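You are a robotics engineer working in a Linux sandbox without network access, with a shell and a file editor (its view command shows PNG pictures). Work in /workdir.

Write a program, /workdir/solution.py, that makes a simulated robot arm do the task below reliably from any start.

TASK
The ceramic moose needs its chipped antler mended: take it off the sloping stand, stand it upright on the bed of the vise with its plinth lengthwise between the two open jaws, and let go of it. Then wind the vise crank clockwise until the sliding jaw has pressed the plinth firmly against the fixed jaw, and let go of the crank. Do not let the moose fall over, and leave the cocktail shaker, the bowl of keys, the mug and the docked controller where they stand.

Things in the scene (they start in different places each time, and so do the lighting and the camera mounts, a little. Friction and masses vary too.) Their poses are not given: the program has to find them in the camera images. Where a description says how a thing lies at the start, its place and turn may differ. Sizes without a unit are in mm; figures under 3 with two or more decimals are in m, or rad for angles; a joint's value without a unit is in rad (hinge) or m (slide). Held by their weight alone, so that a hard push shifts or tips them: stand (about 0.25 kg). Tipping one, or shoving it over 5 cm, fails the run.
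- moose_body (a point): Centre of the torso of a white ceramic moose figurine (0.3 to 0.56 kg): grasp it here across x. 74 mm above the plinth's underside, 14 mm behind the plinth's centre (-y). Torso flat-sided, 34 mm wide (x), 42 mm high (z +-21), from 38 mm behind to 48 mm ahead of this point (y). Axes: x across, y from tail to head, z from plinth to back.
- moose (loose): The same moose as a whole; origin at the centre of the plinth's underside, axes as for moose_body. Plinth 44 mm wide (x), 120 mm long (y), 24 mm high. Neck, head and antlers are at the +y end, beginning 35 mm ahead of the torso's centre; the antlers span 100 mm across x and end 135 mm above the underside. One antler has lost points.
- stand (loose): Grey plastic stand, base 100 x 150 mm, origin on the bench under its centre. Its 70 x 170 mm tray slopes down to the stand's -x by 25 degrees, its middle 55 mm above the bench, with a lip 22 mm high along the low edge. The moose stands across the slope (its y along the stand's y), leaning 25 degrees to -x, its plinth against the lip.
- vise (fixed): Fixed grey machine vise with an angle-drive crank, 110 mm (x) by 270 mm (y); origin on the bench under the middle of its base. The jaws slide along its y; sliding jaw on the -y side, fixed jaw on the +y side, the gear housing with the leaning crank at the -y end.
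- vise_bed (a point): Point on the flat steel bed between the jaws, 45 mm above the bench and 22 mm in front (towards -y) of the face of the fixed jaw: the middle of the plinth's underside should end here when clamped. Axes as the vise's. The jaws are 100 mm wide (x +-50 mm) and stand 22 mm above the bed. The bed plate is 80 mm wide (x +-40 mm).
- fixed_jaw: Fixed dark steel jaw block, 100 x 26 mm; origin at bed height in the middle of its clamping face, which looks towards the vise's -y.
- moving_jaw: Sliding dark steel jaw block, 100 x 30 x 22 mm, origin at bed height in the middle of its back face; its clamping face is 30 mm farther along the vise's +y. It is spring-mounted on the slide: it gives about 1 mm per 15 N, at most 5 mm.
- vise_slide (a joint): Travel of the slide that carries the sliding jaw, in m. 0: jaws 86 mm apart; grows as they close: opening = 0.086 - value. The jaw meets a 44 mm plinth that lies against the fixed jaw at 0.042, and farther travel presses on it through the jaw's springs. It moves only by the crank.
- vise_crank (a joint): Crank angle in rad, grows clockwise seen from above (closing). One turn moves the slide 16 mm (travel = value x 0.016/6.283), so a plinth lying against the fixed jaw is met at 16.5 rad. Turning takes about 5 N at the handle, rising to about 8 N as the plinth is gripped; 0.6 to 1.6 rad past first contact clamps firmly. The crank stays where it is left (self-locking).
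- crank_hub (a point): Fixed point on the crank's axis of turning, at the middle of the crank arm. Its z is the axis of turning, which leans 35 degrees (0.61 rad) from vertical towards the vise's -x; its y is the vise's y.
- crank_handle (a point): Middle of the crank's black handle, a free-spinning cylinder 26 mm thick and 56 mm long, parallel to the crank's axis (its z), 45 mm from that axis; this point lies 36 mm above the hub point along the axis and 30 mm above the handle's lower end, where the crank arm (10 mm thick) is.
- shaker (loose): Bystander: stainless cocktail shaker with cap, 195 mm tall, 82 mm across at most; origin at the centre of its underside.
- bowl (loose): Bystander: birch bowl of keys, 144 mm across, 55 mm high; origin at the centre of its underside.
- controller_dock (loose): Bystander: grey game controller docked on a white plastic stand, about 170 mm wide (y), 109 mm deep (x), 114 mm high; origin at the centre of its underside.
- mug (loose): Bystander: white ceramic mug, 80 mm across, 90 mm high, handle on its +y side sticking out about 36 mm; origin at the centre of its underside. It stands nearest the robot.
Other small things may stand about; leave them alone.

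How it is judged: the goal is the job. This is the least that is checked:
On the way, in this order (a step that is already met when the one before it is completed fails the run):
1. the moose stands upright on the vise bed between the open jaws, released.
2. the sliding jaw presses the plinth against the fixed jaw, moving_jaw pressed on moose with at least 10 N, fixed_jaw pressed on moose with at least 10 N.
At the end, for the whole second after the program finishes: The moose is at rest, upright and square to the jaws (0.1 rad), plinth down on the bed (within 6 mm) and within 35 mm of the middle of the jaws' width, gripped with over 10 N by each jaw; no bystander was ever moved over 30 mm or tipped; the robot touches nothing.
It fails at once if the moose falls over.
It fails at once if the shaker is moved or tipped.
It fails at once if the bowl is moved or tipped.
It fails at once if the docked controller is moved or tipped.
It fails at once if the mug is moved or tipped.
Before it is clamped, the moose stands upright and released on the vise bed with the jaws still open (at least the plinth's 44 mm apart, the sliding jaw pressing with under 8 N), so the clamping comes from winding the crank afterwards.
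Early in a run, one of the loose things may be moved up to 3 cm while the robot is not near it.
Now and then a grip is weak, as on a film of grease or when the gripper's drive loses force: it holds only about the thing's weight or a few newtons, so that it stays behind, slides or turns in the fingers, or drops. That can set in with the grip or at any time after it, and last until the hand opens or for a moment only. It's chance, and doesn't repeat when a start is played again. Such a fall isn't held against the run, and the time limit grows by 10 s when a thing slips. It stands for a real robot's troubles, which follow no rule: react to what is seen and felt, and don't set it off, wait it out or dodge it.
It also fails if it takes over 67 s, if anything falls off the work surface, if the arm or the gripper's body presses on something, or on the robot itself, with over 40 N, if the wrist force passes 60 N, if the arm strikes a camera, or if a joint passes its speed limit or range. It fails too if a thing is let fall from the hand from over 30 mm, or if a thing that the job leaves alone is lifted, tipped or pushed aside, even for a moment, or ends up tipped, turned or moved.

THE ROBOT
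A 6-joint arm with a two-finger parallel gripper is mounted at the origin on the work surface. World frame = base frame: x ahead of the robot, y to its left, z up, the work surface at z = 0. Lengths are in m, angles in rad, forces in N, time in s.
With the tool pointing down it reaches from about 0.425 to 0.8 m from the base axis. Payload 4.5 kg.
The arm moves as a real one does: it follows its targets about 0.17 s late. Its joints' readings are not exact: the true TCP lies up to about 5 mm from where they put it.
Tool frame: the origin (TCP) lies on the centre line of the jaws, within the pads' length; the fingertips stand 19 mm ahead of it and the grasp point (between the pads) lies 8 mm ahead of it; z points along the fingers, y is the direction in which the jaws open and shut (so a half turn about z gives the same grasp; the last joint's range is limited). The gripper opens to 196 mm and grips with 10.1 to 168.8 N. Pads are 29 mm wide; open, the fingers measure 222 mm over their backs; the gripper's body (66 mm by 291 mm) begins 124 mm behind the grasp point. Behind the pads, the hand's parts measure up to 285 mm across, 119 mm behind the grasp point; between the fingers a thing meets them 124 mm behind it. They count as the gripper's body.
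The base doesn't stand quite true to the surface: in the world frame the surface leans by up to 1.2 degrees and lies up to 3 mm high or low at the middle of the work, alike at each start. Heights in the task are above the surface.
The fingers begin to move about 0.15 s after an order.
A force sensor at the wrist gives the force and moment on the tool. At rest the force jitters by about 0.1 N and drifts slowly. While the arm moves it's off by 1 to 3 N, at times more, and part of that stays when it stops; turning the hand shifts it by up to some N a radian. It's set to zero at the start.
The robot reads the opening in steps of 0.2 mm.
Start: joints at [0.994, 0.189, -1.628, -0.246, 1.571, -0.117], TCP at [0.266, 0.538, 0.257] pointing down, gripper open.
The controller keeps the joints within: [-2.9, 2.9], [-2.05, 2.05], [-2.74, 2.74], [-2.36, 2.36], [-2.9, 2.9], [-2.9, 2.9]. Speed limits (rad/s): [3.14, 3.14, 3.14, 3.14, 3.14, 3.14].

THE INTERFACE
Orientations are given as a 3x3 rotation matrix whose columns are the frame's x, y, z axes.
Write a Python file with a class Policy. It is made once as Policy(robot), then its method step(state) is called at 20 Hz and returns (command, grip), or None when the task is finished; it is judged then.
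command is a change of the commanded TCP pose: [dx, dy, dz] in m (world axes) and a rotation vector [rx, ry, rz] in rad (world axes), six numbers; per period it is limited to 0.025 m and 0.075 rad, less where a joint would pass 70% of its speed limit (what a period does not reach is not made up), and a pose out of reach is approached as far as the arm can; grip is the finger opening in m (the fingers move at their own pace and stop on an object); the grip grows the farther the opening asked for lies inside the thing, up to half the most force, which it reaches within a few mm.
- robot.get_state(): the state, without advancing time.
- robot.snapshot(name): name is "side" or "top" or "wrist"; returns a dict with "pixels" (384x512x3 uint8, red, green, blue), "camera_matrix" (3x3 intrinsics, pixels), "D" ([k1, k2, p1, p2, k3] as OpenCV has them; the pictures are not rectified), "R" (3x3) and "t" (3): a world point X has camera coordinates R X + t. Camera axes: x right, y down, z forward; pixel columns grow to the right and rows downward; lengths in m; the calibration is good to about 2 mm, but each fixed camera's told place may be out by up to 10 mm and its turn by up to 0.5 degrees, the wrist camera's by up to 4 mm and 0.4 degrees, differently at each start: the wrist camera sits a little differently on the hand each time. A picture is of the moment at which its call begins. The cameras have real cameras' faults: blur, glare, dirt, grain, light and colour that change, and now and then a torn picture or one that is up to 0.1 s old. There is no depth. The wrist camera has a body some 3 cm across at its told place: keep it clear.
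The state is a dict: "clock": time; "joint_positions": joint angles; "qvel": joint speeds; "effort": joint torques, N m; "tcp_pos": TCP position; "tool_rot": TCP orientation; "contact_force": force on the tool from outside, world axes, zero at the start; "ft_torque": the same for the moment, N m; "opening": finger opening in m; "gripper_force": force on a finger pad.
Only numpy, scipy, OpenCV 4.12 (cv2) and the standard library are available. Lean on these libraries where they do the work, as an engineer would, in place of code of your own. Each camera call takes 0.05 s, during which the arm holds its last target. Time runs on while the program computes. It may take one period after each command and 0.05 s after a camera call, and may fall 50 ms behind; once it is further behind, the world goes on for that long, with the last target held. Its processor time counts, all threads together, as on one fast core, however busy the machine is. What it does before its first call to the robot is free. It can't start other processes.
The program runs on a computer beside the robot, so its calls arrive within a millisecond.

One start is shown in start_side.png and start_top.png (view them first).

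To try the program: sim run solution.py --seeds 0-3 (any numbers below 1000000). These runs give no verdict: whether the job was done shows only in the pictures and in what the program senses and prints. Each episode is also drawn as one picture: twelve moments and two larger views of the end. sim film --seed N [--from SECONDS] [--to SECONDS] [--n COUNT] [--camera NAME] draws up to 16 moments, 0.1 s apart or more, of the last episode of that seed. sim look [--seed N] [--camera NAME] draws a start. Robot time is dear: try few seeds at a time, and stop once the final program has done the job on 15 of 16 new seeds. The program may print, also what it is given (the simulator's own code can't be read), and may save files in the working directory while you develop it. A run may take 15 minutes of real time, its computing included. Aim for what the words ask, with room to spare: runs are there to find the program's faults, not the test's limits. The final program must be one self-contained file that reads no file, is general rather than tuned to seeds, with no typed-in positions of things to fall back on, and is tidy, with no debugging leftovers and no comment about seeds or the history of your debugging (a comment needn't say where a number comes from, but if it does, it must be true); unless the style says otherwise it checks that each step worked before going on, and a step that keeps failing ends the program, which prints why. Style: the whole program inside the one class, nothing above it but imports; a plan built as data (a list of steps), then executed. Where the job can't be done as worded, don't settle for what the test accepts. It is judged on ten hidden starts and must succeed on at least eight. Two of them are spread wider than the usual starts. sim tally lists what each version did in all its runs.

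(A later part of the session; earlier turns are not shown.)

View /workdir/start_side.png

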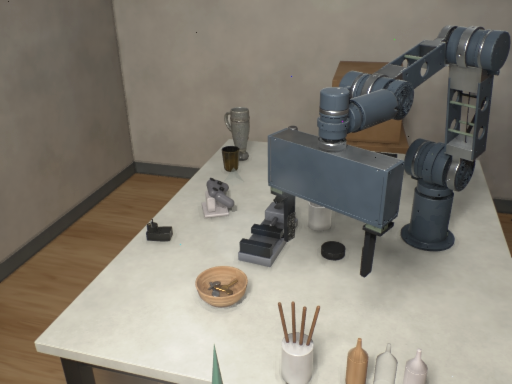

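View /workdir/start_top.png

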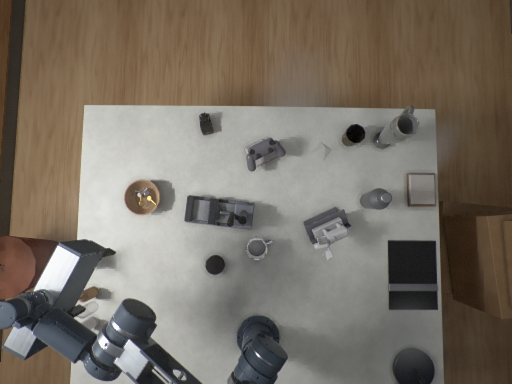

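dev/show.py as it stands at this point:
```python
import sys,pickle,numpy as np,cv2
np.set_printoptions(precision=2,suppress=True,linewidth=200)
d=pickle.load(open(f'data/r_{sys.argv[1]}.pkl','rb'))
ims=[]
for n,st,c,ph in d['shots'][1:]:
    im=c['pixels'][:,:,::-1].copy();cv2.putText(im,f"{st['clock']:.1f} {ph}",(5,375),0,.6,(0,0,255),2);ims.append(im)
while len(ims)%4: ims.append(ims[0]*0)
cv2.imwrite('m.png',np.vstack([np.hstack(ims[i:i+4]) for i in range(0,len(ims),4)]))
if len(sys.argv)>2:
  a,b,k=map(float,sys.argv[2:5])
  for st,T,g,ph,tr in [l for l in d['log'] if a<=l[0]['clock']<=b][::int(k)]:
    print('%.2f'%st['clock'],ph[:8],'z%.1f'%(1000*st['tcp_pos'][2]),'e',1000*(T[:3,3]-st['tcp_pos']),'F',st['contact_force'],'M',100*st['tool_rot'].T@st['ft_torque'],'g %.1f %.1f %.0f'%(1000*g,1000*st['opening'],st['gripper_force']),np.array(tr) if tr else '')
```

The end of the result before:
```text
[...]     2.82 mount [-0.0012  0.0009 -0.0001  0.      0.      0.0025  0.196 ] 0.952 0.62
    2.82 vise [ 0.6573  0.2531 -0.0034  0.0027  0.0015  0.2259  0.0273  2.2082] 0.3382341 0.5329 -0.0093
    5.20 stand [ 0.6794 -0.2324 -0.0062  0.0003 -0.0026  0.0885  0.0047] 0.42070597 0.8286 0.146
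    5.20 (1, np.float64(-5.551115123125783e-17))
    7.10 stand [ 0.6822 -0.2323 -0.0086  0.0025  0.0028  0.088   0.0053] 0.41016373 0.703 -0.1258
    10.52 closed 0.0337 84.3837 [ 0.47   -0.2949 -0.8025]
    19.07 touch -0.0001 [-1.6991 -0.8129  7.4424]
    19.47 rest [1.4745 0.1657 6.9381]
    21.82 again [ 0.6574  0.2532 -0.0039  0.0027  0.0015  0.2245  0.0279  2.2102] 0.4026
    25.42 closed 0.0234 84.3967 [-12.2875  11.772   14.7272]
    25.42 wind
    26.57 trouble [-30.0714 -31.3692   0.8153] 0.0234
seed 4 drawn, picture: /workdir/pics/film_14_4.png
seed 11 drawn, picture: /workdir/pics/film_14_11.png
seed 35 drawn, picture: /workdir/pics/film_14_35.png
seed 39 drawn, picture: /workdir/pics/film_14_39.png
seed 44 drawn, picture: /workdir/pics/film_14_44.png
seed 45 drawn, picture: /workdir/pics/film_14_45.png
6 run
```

```bash
cd /workdir; python3 dev/show.py 0117ea1c; cp m.png z.png;  python3 dev/show.py 01788f71
```

View /workdir/z.png

View /workdir/m.png

View /workdir/pics/film_14_45.png

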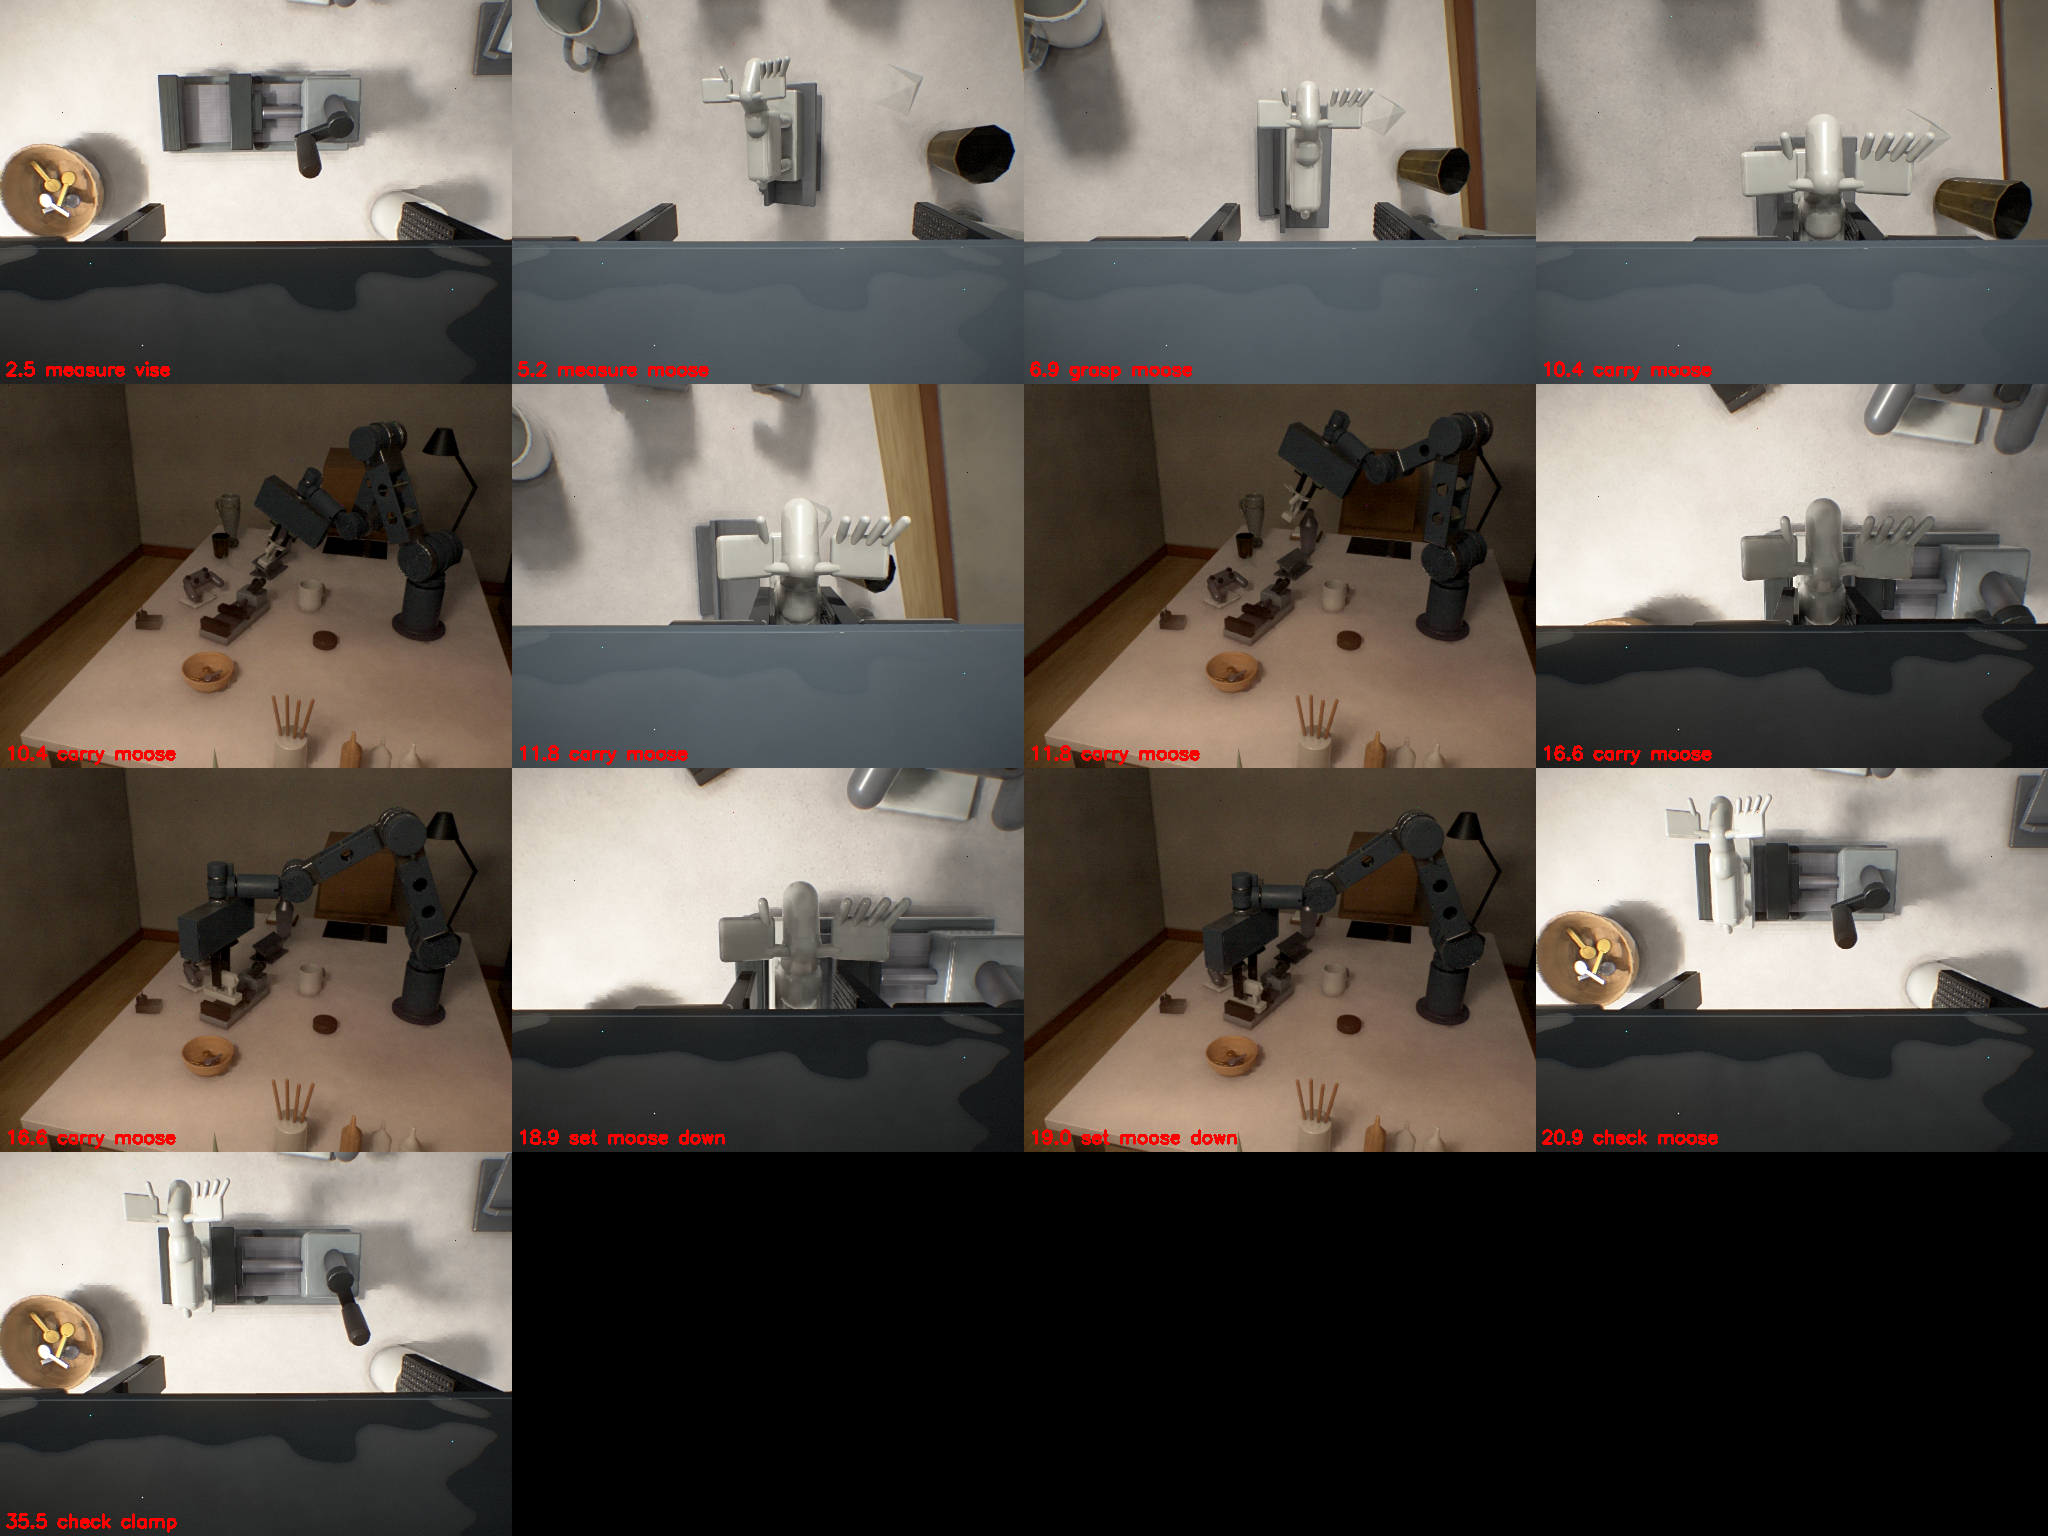

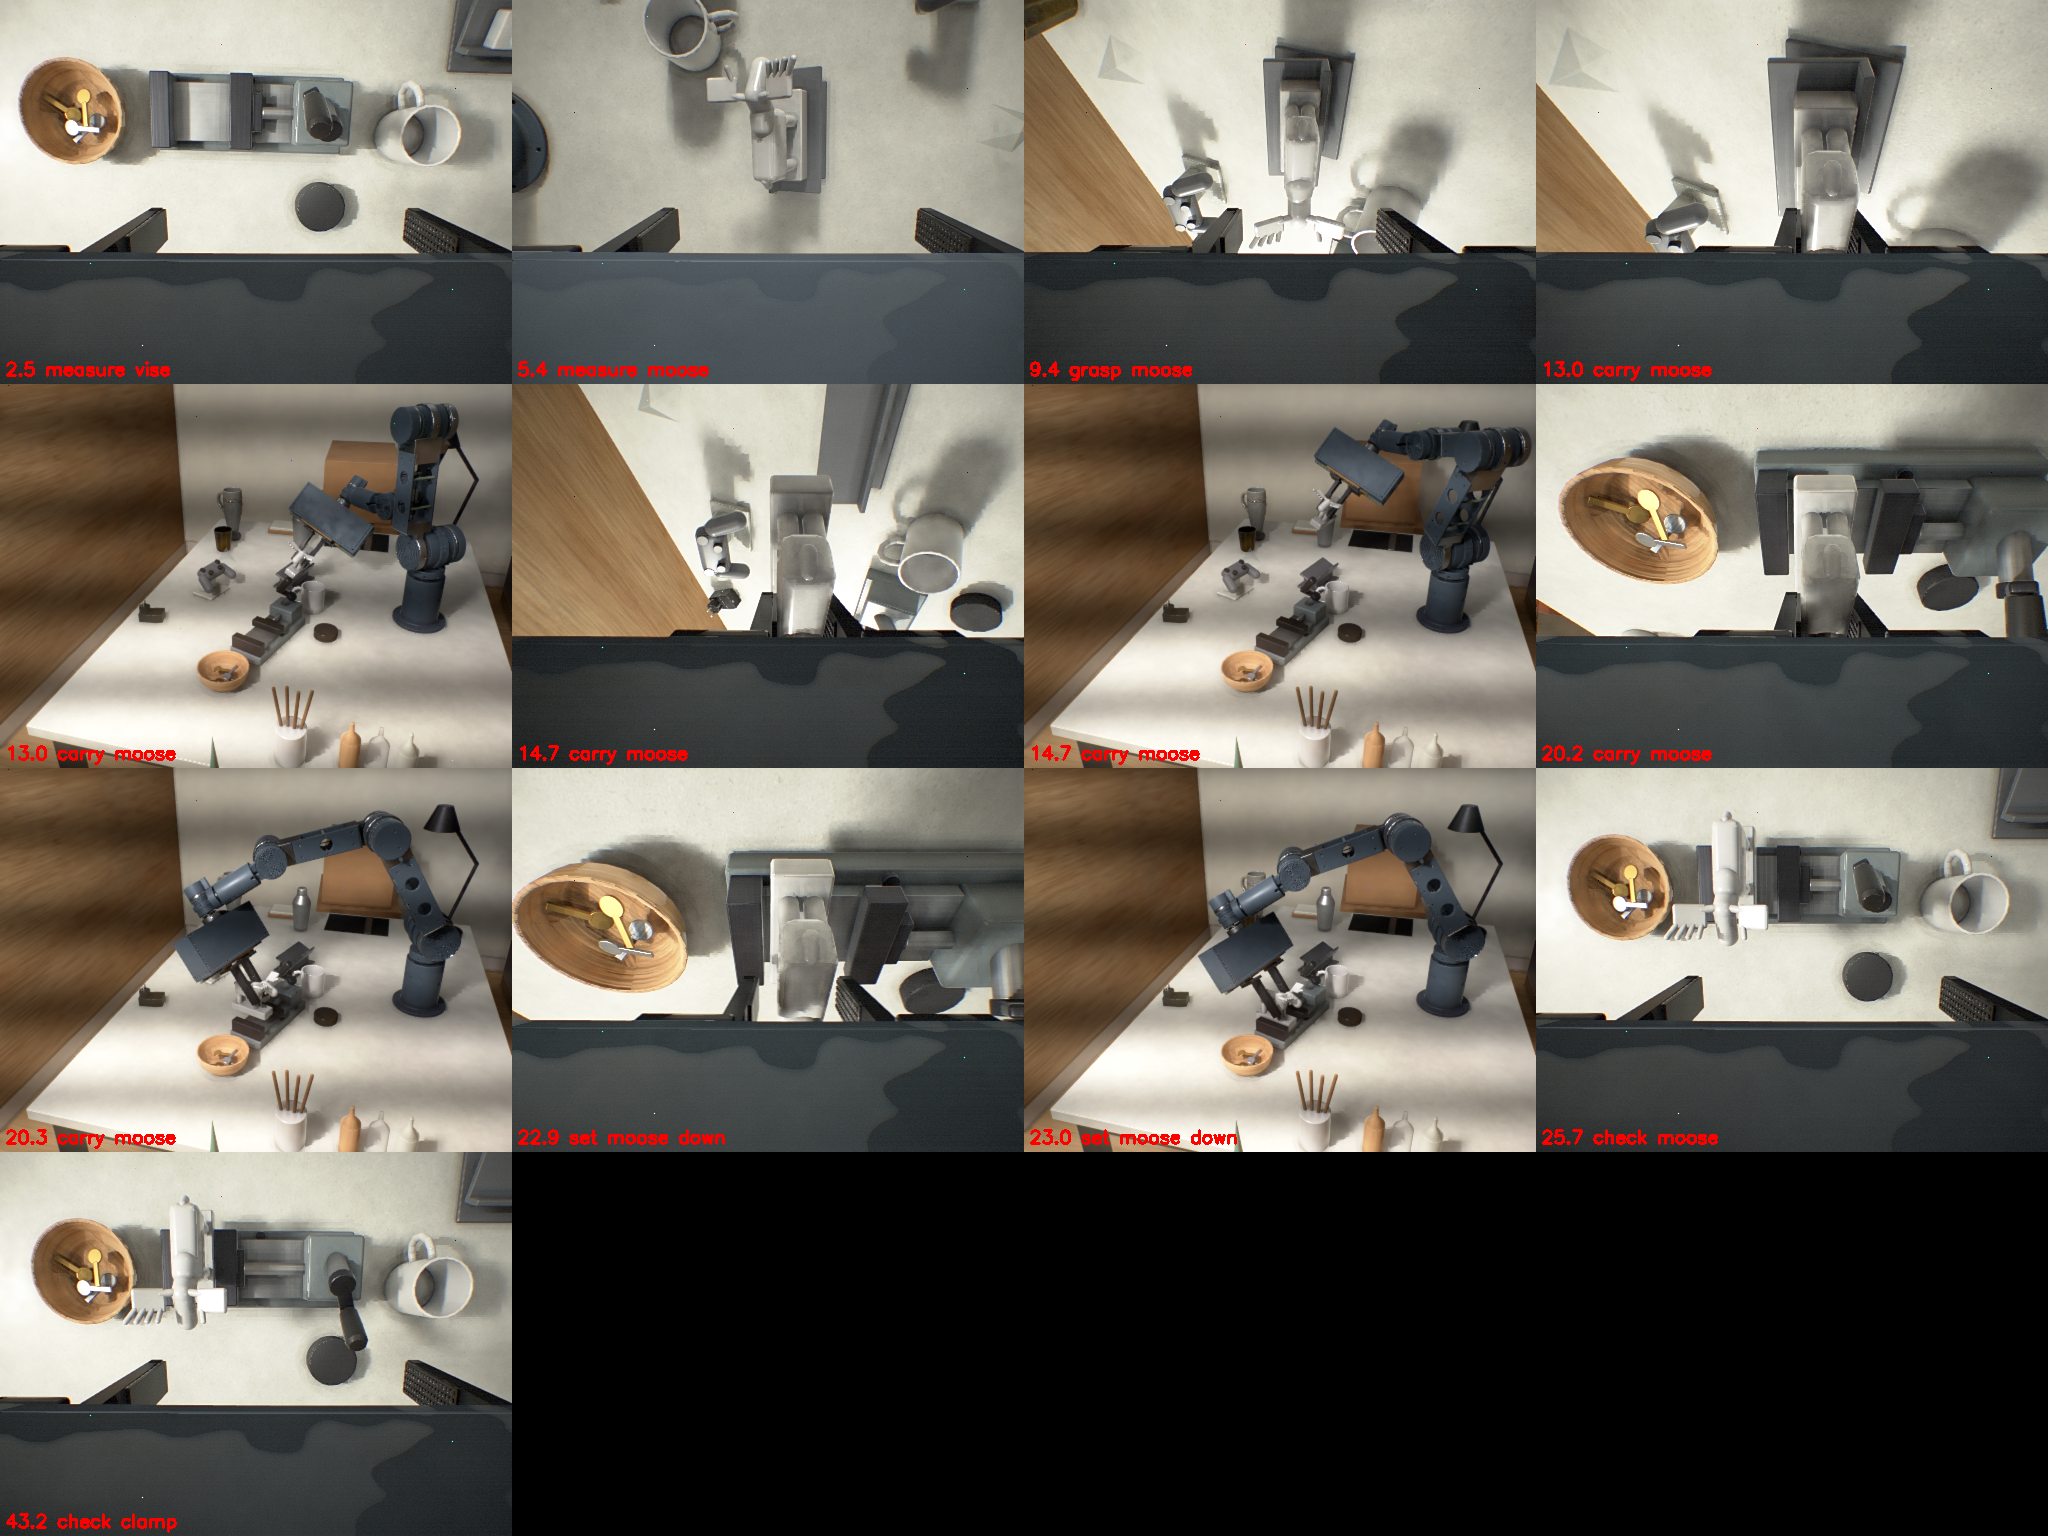

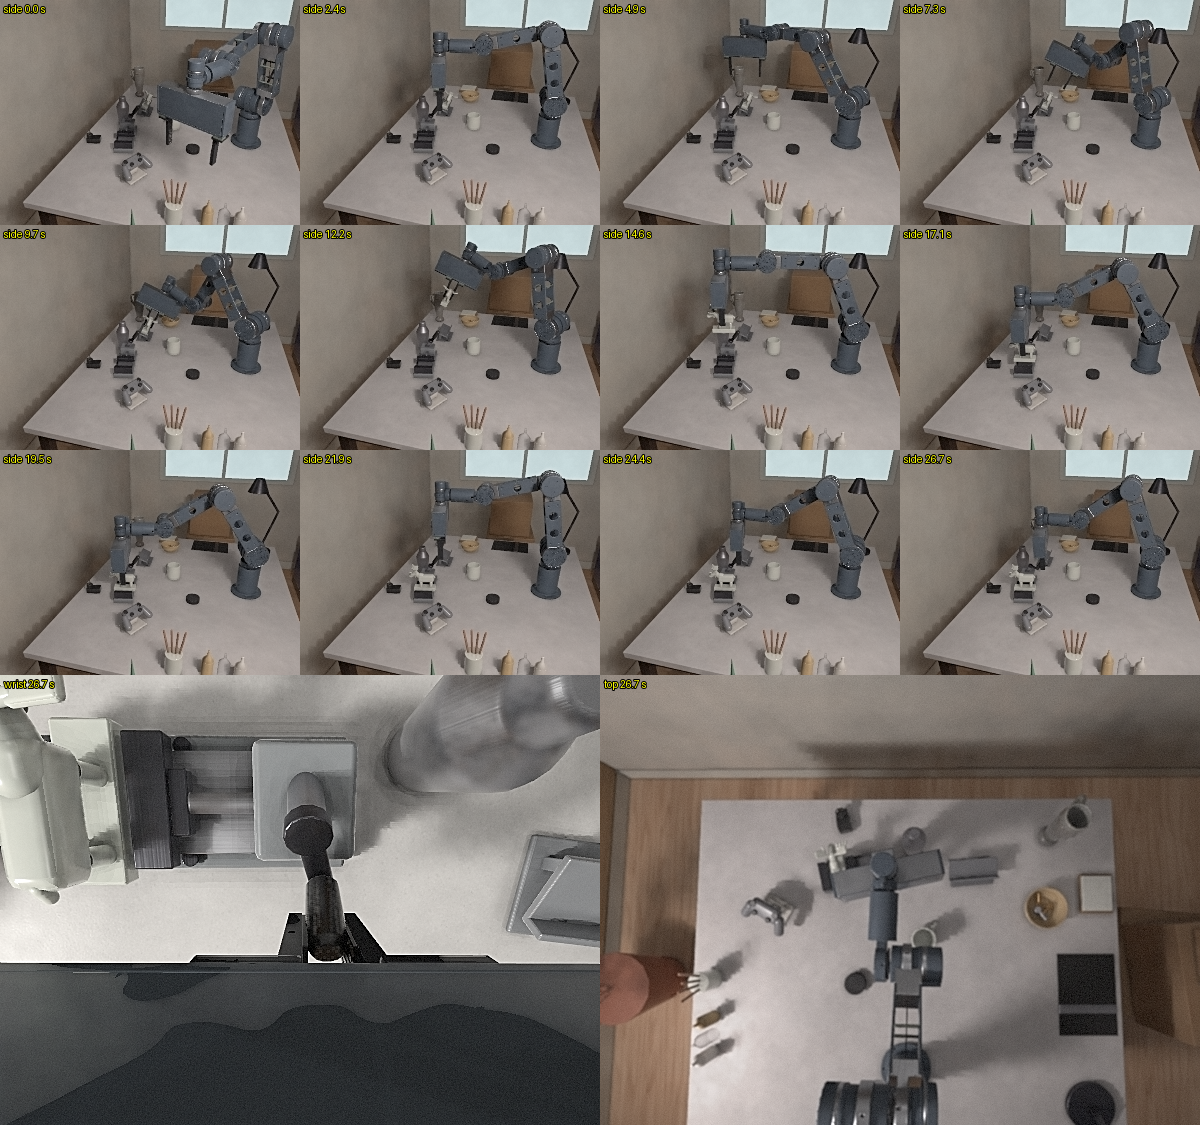

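```bash
cd /workdir; (cat dev/vis.py; echo; cat dev/ctl.py dev/log.py; cat <<'E'
    def grasp_moose(self):
        self.grip = 0.11
        if self.choice:
            yield from self.move(self.route(*self.choice)["peek"])
            yield from self.settle()
            self.fit_stand()
        return "end"
E
) > dev/run.py; sim run dev/run.py --seeds 45,1,2,5,13,14,20,26,32,37 | grep -E 'seed.*ran|vise \[|stand \[|saved'
cat > dev/ov.py <<'E'
import sys,pickle,glob,time,importlib.util
import numpy as np,cv2
np.set_printoptions(precision=4,suppress=True,linewidth=200)
def load(src):
    g={};exec(src,g);return g['Policy']
class Fake:
    def get_state(s):return s.st
    def snapshot(s,n):return s.c
def draw(P,name,p,v,z=3,w=230,h=150,txt=''):
    e=P.outline(name,p,v,2.5);im=cv2.cvtColor(cv2.resize(v['grey'].astype('uint8'),None,fx=z,fy=z,interpolation=cv2.INTER_CUBIC),8)
    for u in e['uv']: cv2.circle(im,tuple(((u+.5)*z).astype(int)),1,(0,0,255),-1)
    c=(e['uv'].min(0)+e['uv'].max(0))/2*z
    im=cv2.getRectSubPix(im,(int(w*z),int(h*z)),tuple(c));cv2.putText(im,txt,(3,18),0,.6,(255,0,0),2);return im
def sheet(ims,n,f):
    ims=ims+[ims[0]*0]*(-len(ims)%n);cv2.imwrite(f,np.vstack([np.hstack(ims[i:i+n]) for i in range(0,len(ims),n)]))
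E
cat > dev/t4.py <<'E'
import sys;sys.path.insert(0,'dev')
from ov import *
Pol=load(open('dev/vis.py').read()+'\n'+open('dev/ctl.py').read())
A=[];B=[]
for f in sorted(glob.glob('data/r_*')):
    d=pickle.load(open(f,'rb'));r=Fake();P=Pol(r);P.note=lambda *a:None
    P.move=lambda *a:iter(());P.settle=lambda:iter(())
    S=d['shots'];r.st,r.c=S[0][1:3];list(P.survey());r.st,r.c=S[1][1:3];list(P.measure_vise());A.append(draw(P,'vise',P.vise,P.wrist_view(),2,txt=f[7:-4]))
    for k in(2,3):
        if k<len(S): r.st,r.c=S[k][1:3];P.fit_stand();B.append(draw(P,'stand',P.stand,P.wrist_view(),2,120,160,txt=f[7:-4]))
sheet(A,4,'m.png');sheet(B,8,'z.png')
E
OMP_NUM_THREADS=1 python3 dev/t4.py
```

View /workdir/m.png

View /workdir/z.png

```text
seed 45: ran (8.51 s, 0.56 s of it while the program computed)
    2.77 vise [ 0.6573  0.253  -0.0034  0.0027  0.0016  0.2259  0.0274  2.2104] 0.3381504 0.5241 -0.0075
    5.17 stand [ 0.6794 -0.2323 -0.0061  0.0005 -0.0025  0.0885  0.0047] 0.42010248 0.8229 0.1623
    7.07 stand [ 0.6821 -0.2322 -0.0085  0.0027  0.0027  0.0873  0.0052] 0.40943944 0.7105 -0.117
    saved 00b75acd
seed 1: ran (9.39 s, 0.59 s of it while the program computed)
    4.09 vise [ 0.5057 -0.2208 -0.0078  0.0076 -0.001   0.3207 -0.0104  4.2946] 0.32681814 0.7446 0.3823
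    6.15 stand [ 0.5526  0.1117 -0.0015 -0.0016  0.0036 -0.0781  0.0101] 0.43020284 0.8036 0.3289
    7.96 stand [ 0.5537  0.1112 -0.003   0.0047  0.0111 -0.0793  0.0086] 0.4245738 0.6187 0.1425
    saved 01b03748
seed 2: ran (8.49 s, 0.59 s of it while the program computed)
    2.48 vise [ 0.5523  0.2908 -0.0045  0.003   0.0007 -0.2796  0.0138  3.1423] 0.40572816 0.7809 0.0825
    5.18 stand [ 0.5555 -0.1994 -0.0067  0.0007  0.001  -0.3987  0.0025] 0.50711745 0.9172 0.1162
    7.05 stand [ 0.5578 -0.1986 -0.0054  0.0068  0.0023 -0.3935  0.0012] 0.47403222 0.6197 -0.6551
    saved ff707b8a
seed 5: ran (8.29 s, 0.59 s of it while the program computed)
    3.42 vise [ 0.4993 -0.0277 -0.0055  0.0043 -0.0032 -0.1462  0.0096 -0.0238] 0.38612086 0.6032 0.2284
    5.55 stand [ 0.5414  0.2829 -0.0019  0.0002  0.0034 -0.4061  0.0061] 0.5224315 0.8779 0.267
    6.86 stand [ 0.5442  0.2804 -0.0051  0.0094  0.0125 -0.4076  0.0067] 0.45289764 0.5967 -0.1928
    saved 00a5aad9
seed 13: ran (8.69 s, 0.54 s of it while the program computed)
    3.72 vise [ 0.6006 -0.1296 -0.0054  0.0085 -0.0022 -0.1582  0.0082  1.0137] 0.45103386 0.7963 0.1037
    5.79 stand [ 0.6457  0.1691 -0.002   0.0012  0.0053 -0.4452 -0.0079] 0.51204264 0.8457 0.042
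    7.25 stand [ 0.6468  0.1678 -0.0033  0.0077  0.0099 -0.4366 -0.0076] 0.48766387 0.7047 -0.4021
    saved 017184db
seed 14: ran (8.95 s, 0.55 s of it while the program computed)
    3.43 vise [ 0.4749 -0.0293 -0.0052  0.0089 -0.003   0.2572  0.0168  3.7804] 0.38783032 0.8257 0.2573
    5.72 stand [ 0.5047  0.264  -0.0029 -0.003   0.0023  0.1941  0.0093] 0.45122594 0.8 0.1234
    7.52 stand [ 0.5087  0.265  -0.004   0.0026  0.0057  0.1873  0.0073] 0.46611172 0.5663 -0.5499
    saved ff7c9848
seed 20: ran (9.77 s, 0.57 s of it while the program computed)
    3.69 vise [ 0.604  -0.0623 -0.0055  0.0065  0.0009  0.0225 -0.0003  3.8309] 0.5363702 0.8623 0.1726
    6.58 stand [ 0.5968  0.2554 -0.0021 -0.0025 -0.0001  0.4395  0.0058] 0.49962974 0.8613 0.0846
    8.32 stand [ 0.601   0.2565 -0.0056 -0.0028  0.008   0.4127  0.0045] 0.4593464 0.5802 -0.2151
    saved fee8c993
seed 26: ran (8.04 s, 0.59 s of it while the program computed)
    2.56 vise [ 0.5735  0.2807 -0.0019  0.009   0.0022  0.1537  0.0108  1.722 ] 0.37408084 0.7479 0.0971
    4.85 stand [ 0.6265 -0.2192 -0.0019 -0.0003  0.0018 -0.2964  0.0006] 0.48017 0.6928 0.2174
    6.61 stand [ 0.628  -0.2189 -0.0034  0.0061  0.0052 -0.3004 -0.0012] 0.43124866 0.6318 -0.4347
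    saved 008cce8d
seed 32: ran (9.04 s, 0.54 s of it while the program computed)
    3.17 vise [ 0.6076  0.0329 -0.0056  0.005   0.0027 -0.1212 -0.0078  5.5084] 0.43135357 0.6902 -0.0607
    5.89 stand [ 0.547   0.3135 -0.0016 -0.0028  0.0043  0.1548 -0.0068] 0.54588425 0.8777 0.0187
    7.59 stand [ 0.5488  0.3135 -0.0022  0.0015  0.0121  0.1517 -0.0065] 0.46458405 0.7354 -0.2658
    saved 01f138bf
seed 37: ran (8.52 s, 0.57 s of it while the program computed)
    3.66 vise [ 0.495  -0.0949 -0.009   0.0035 -0.0014  0.1481  0.0004  4.3394] 0.38723364 0.7595 0.4228
    5.71 stand [ 0.5411  0.2296 -0.0032  0.0023  0.0054 -0.3916  0.0012] 0.39617932 0.625 0.2092
    7.07 stand [ 0.5393  0.2179 -0.0031  0.0053  0.0056 -0.3847  0.0108] 0.35988298 0.6863 -0.4981
    saved 0214f964
```

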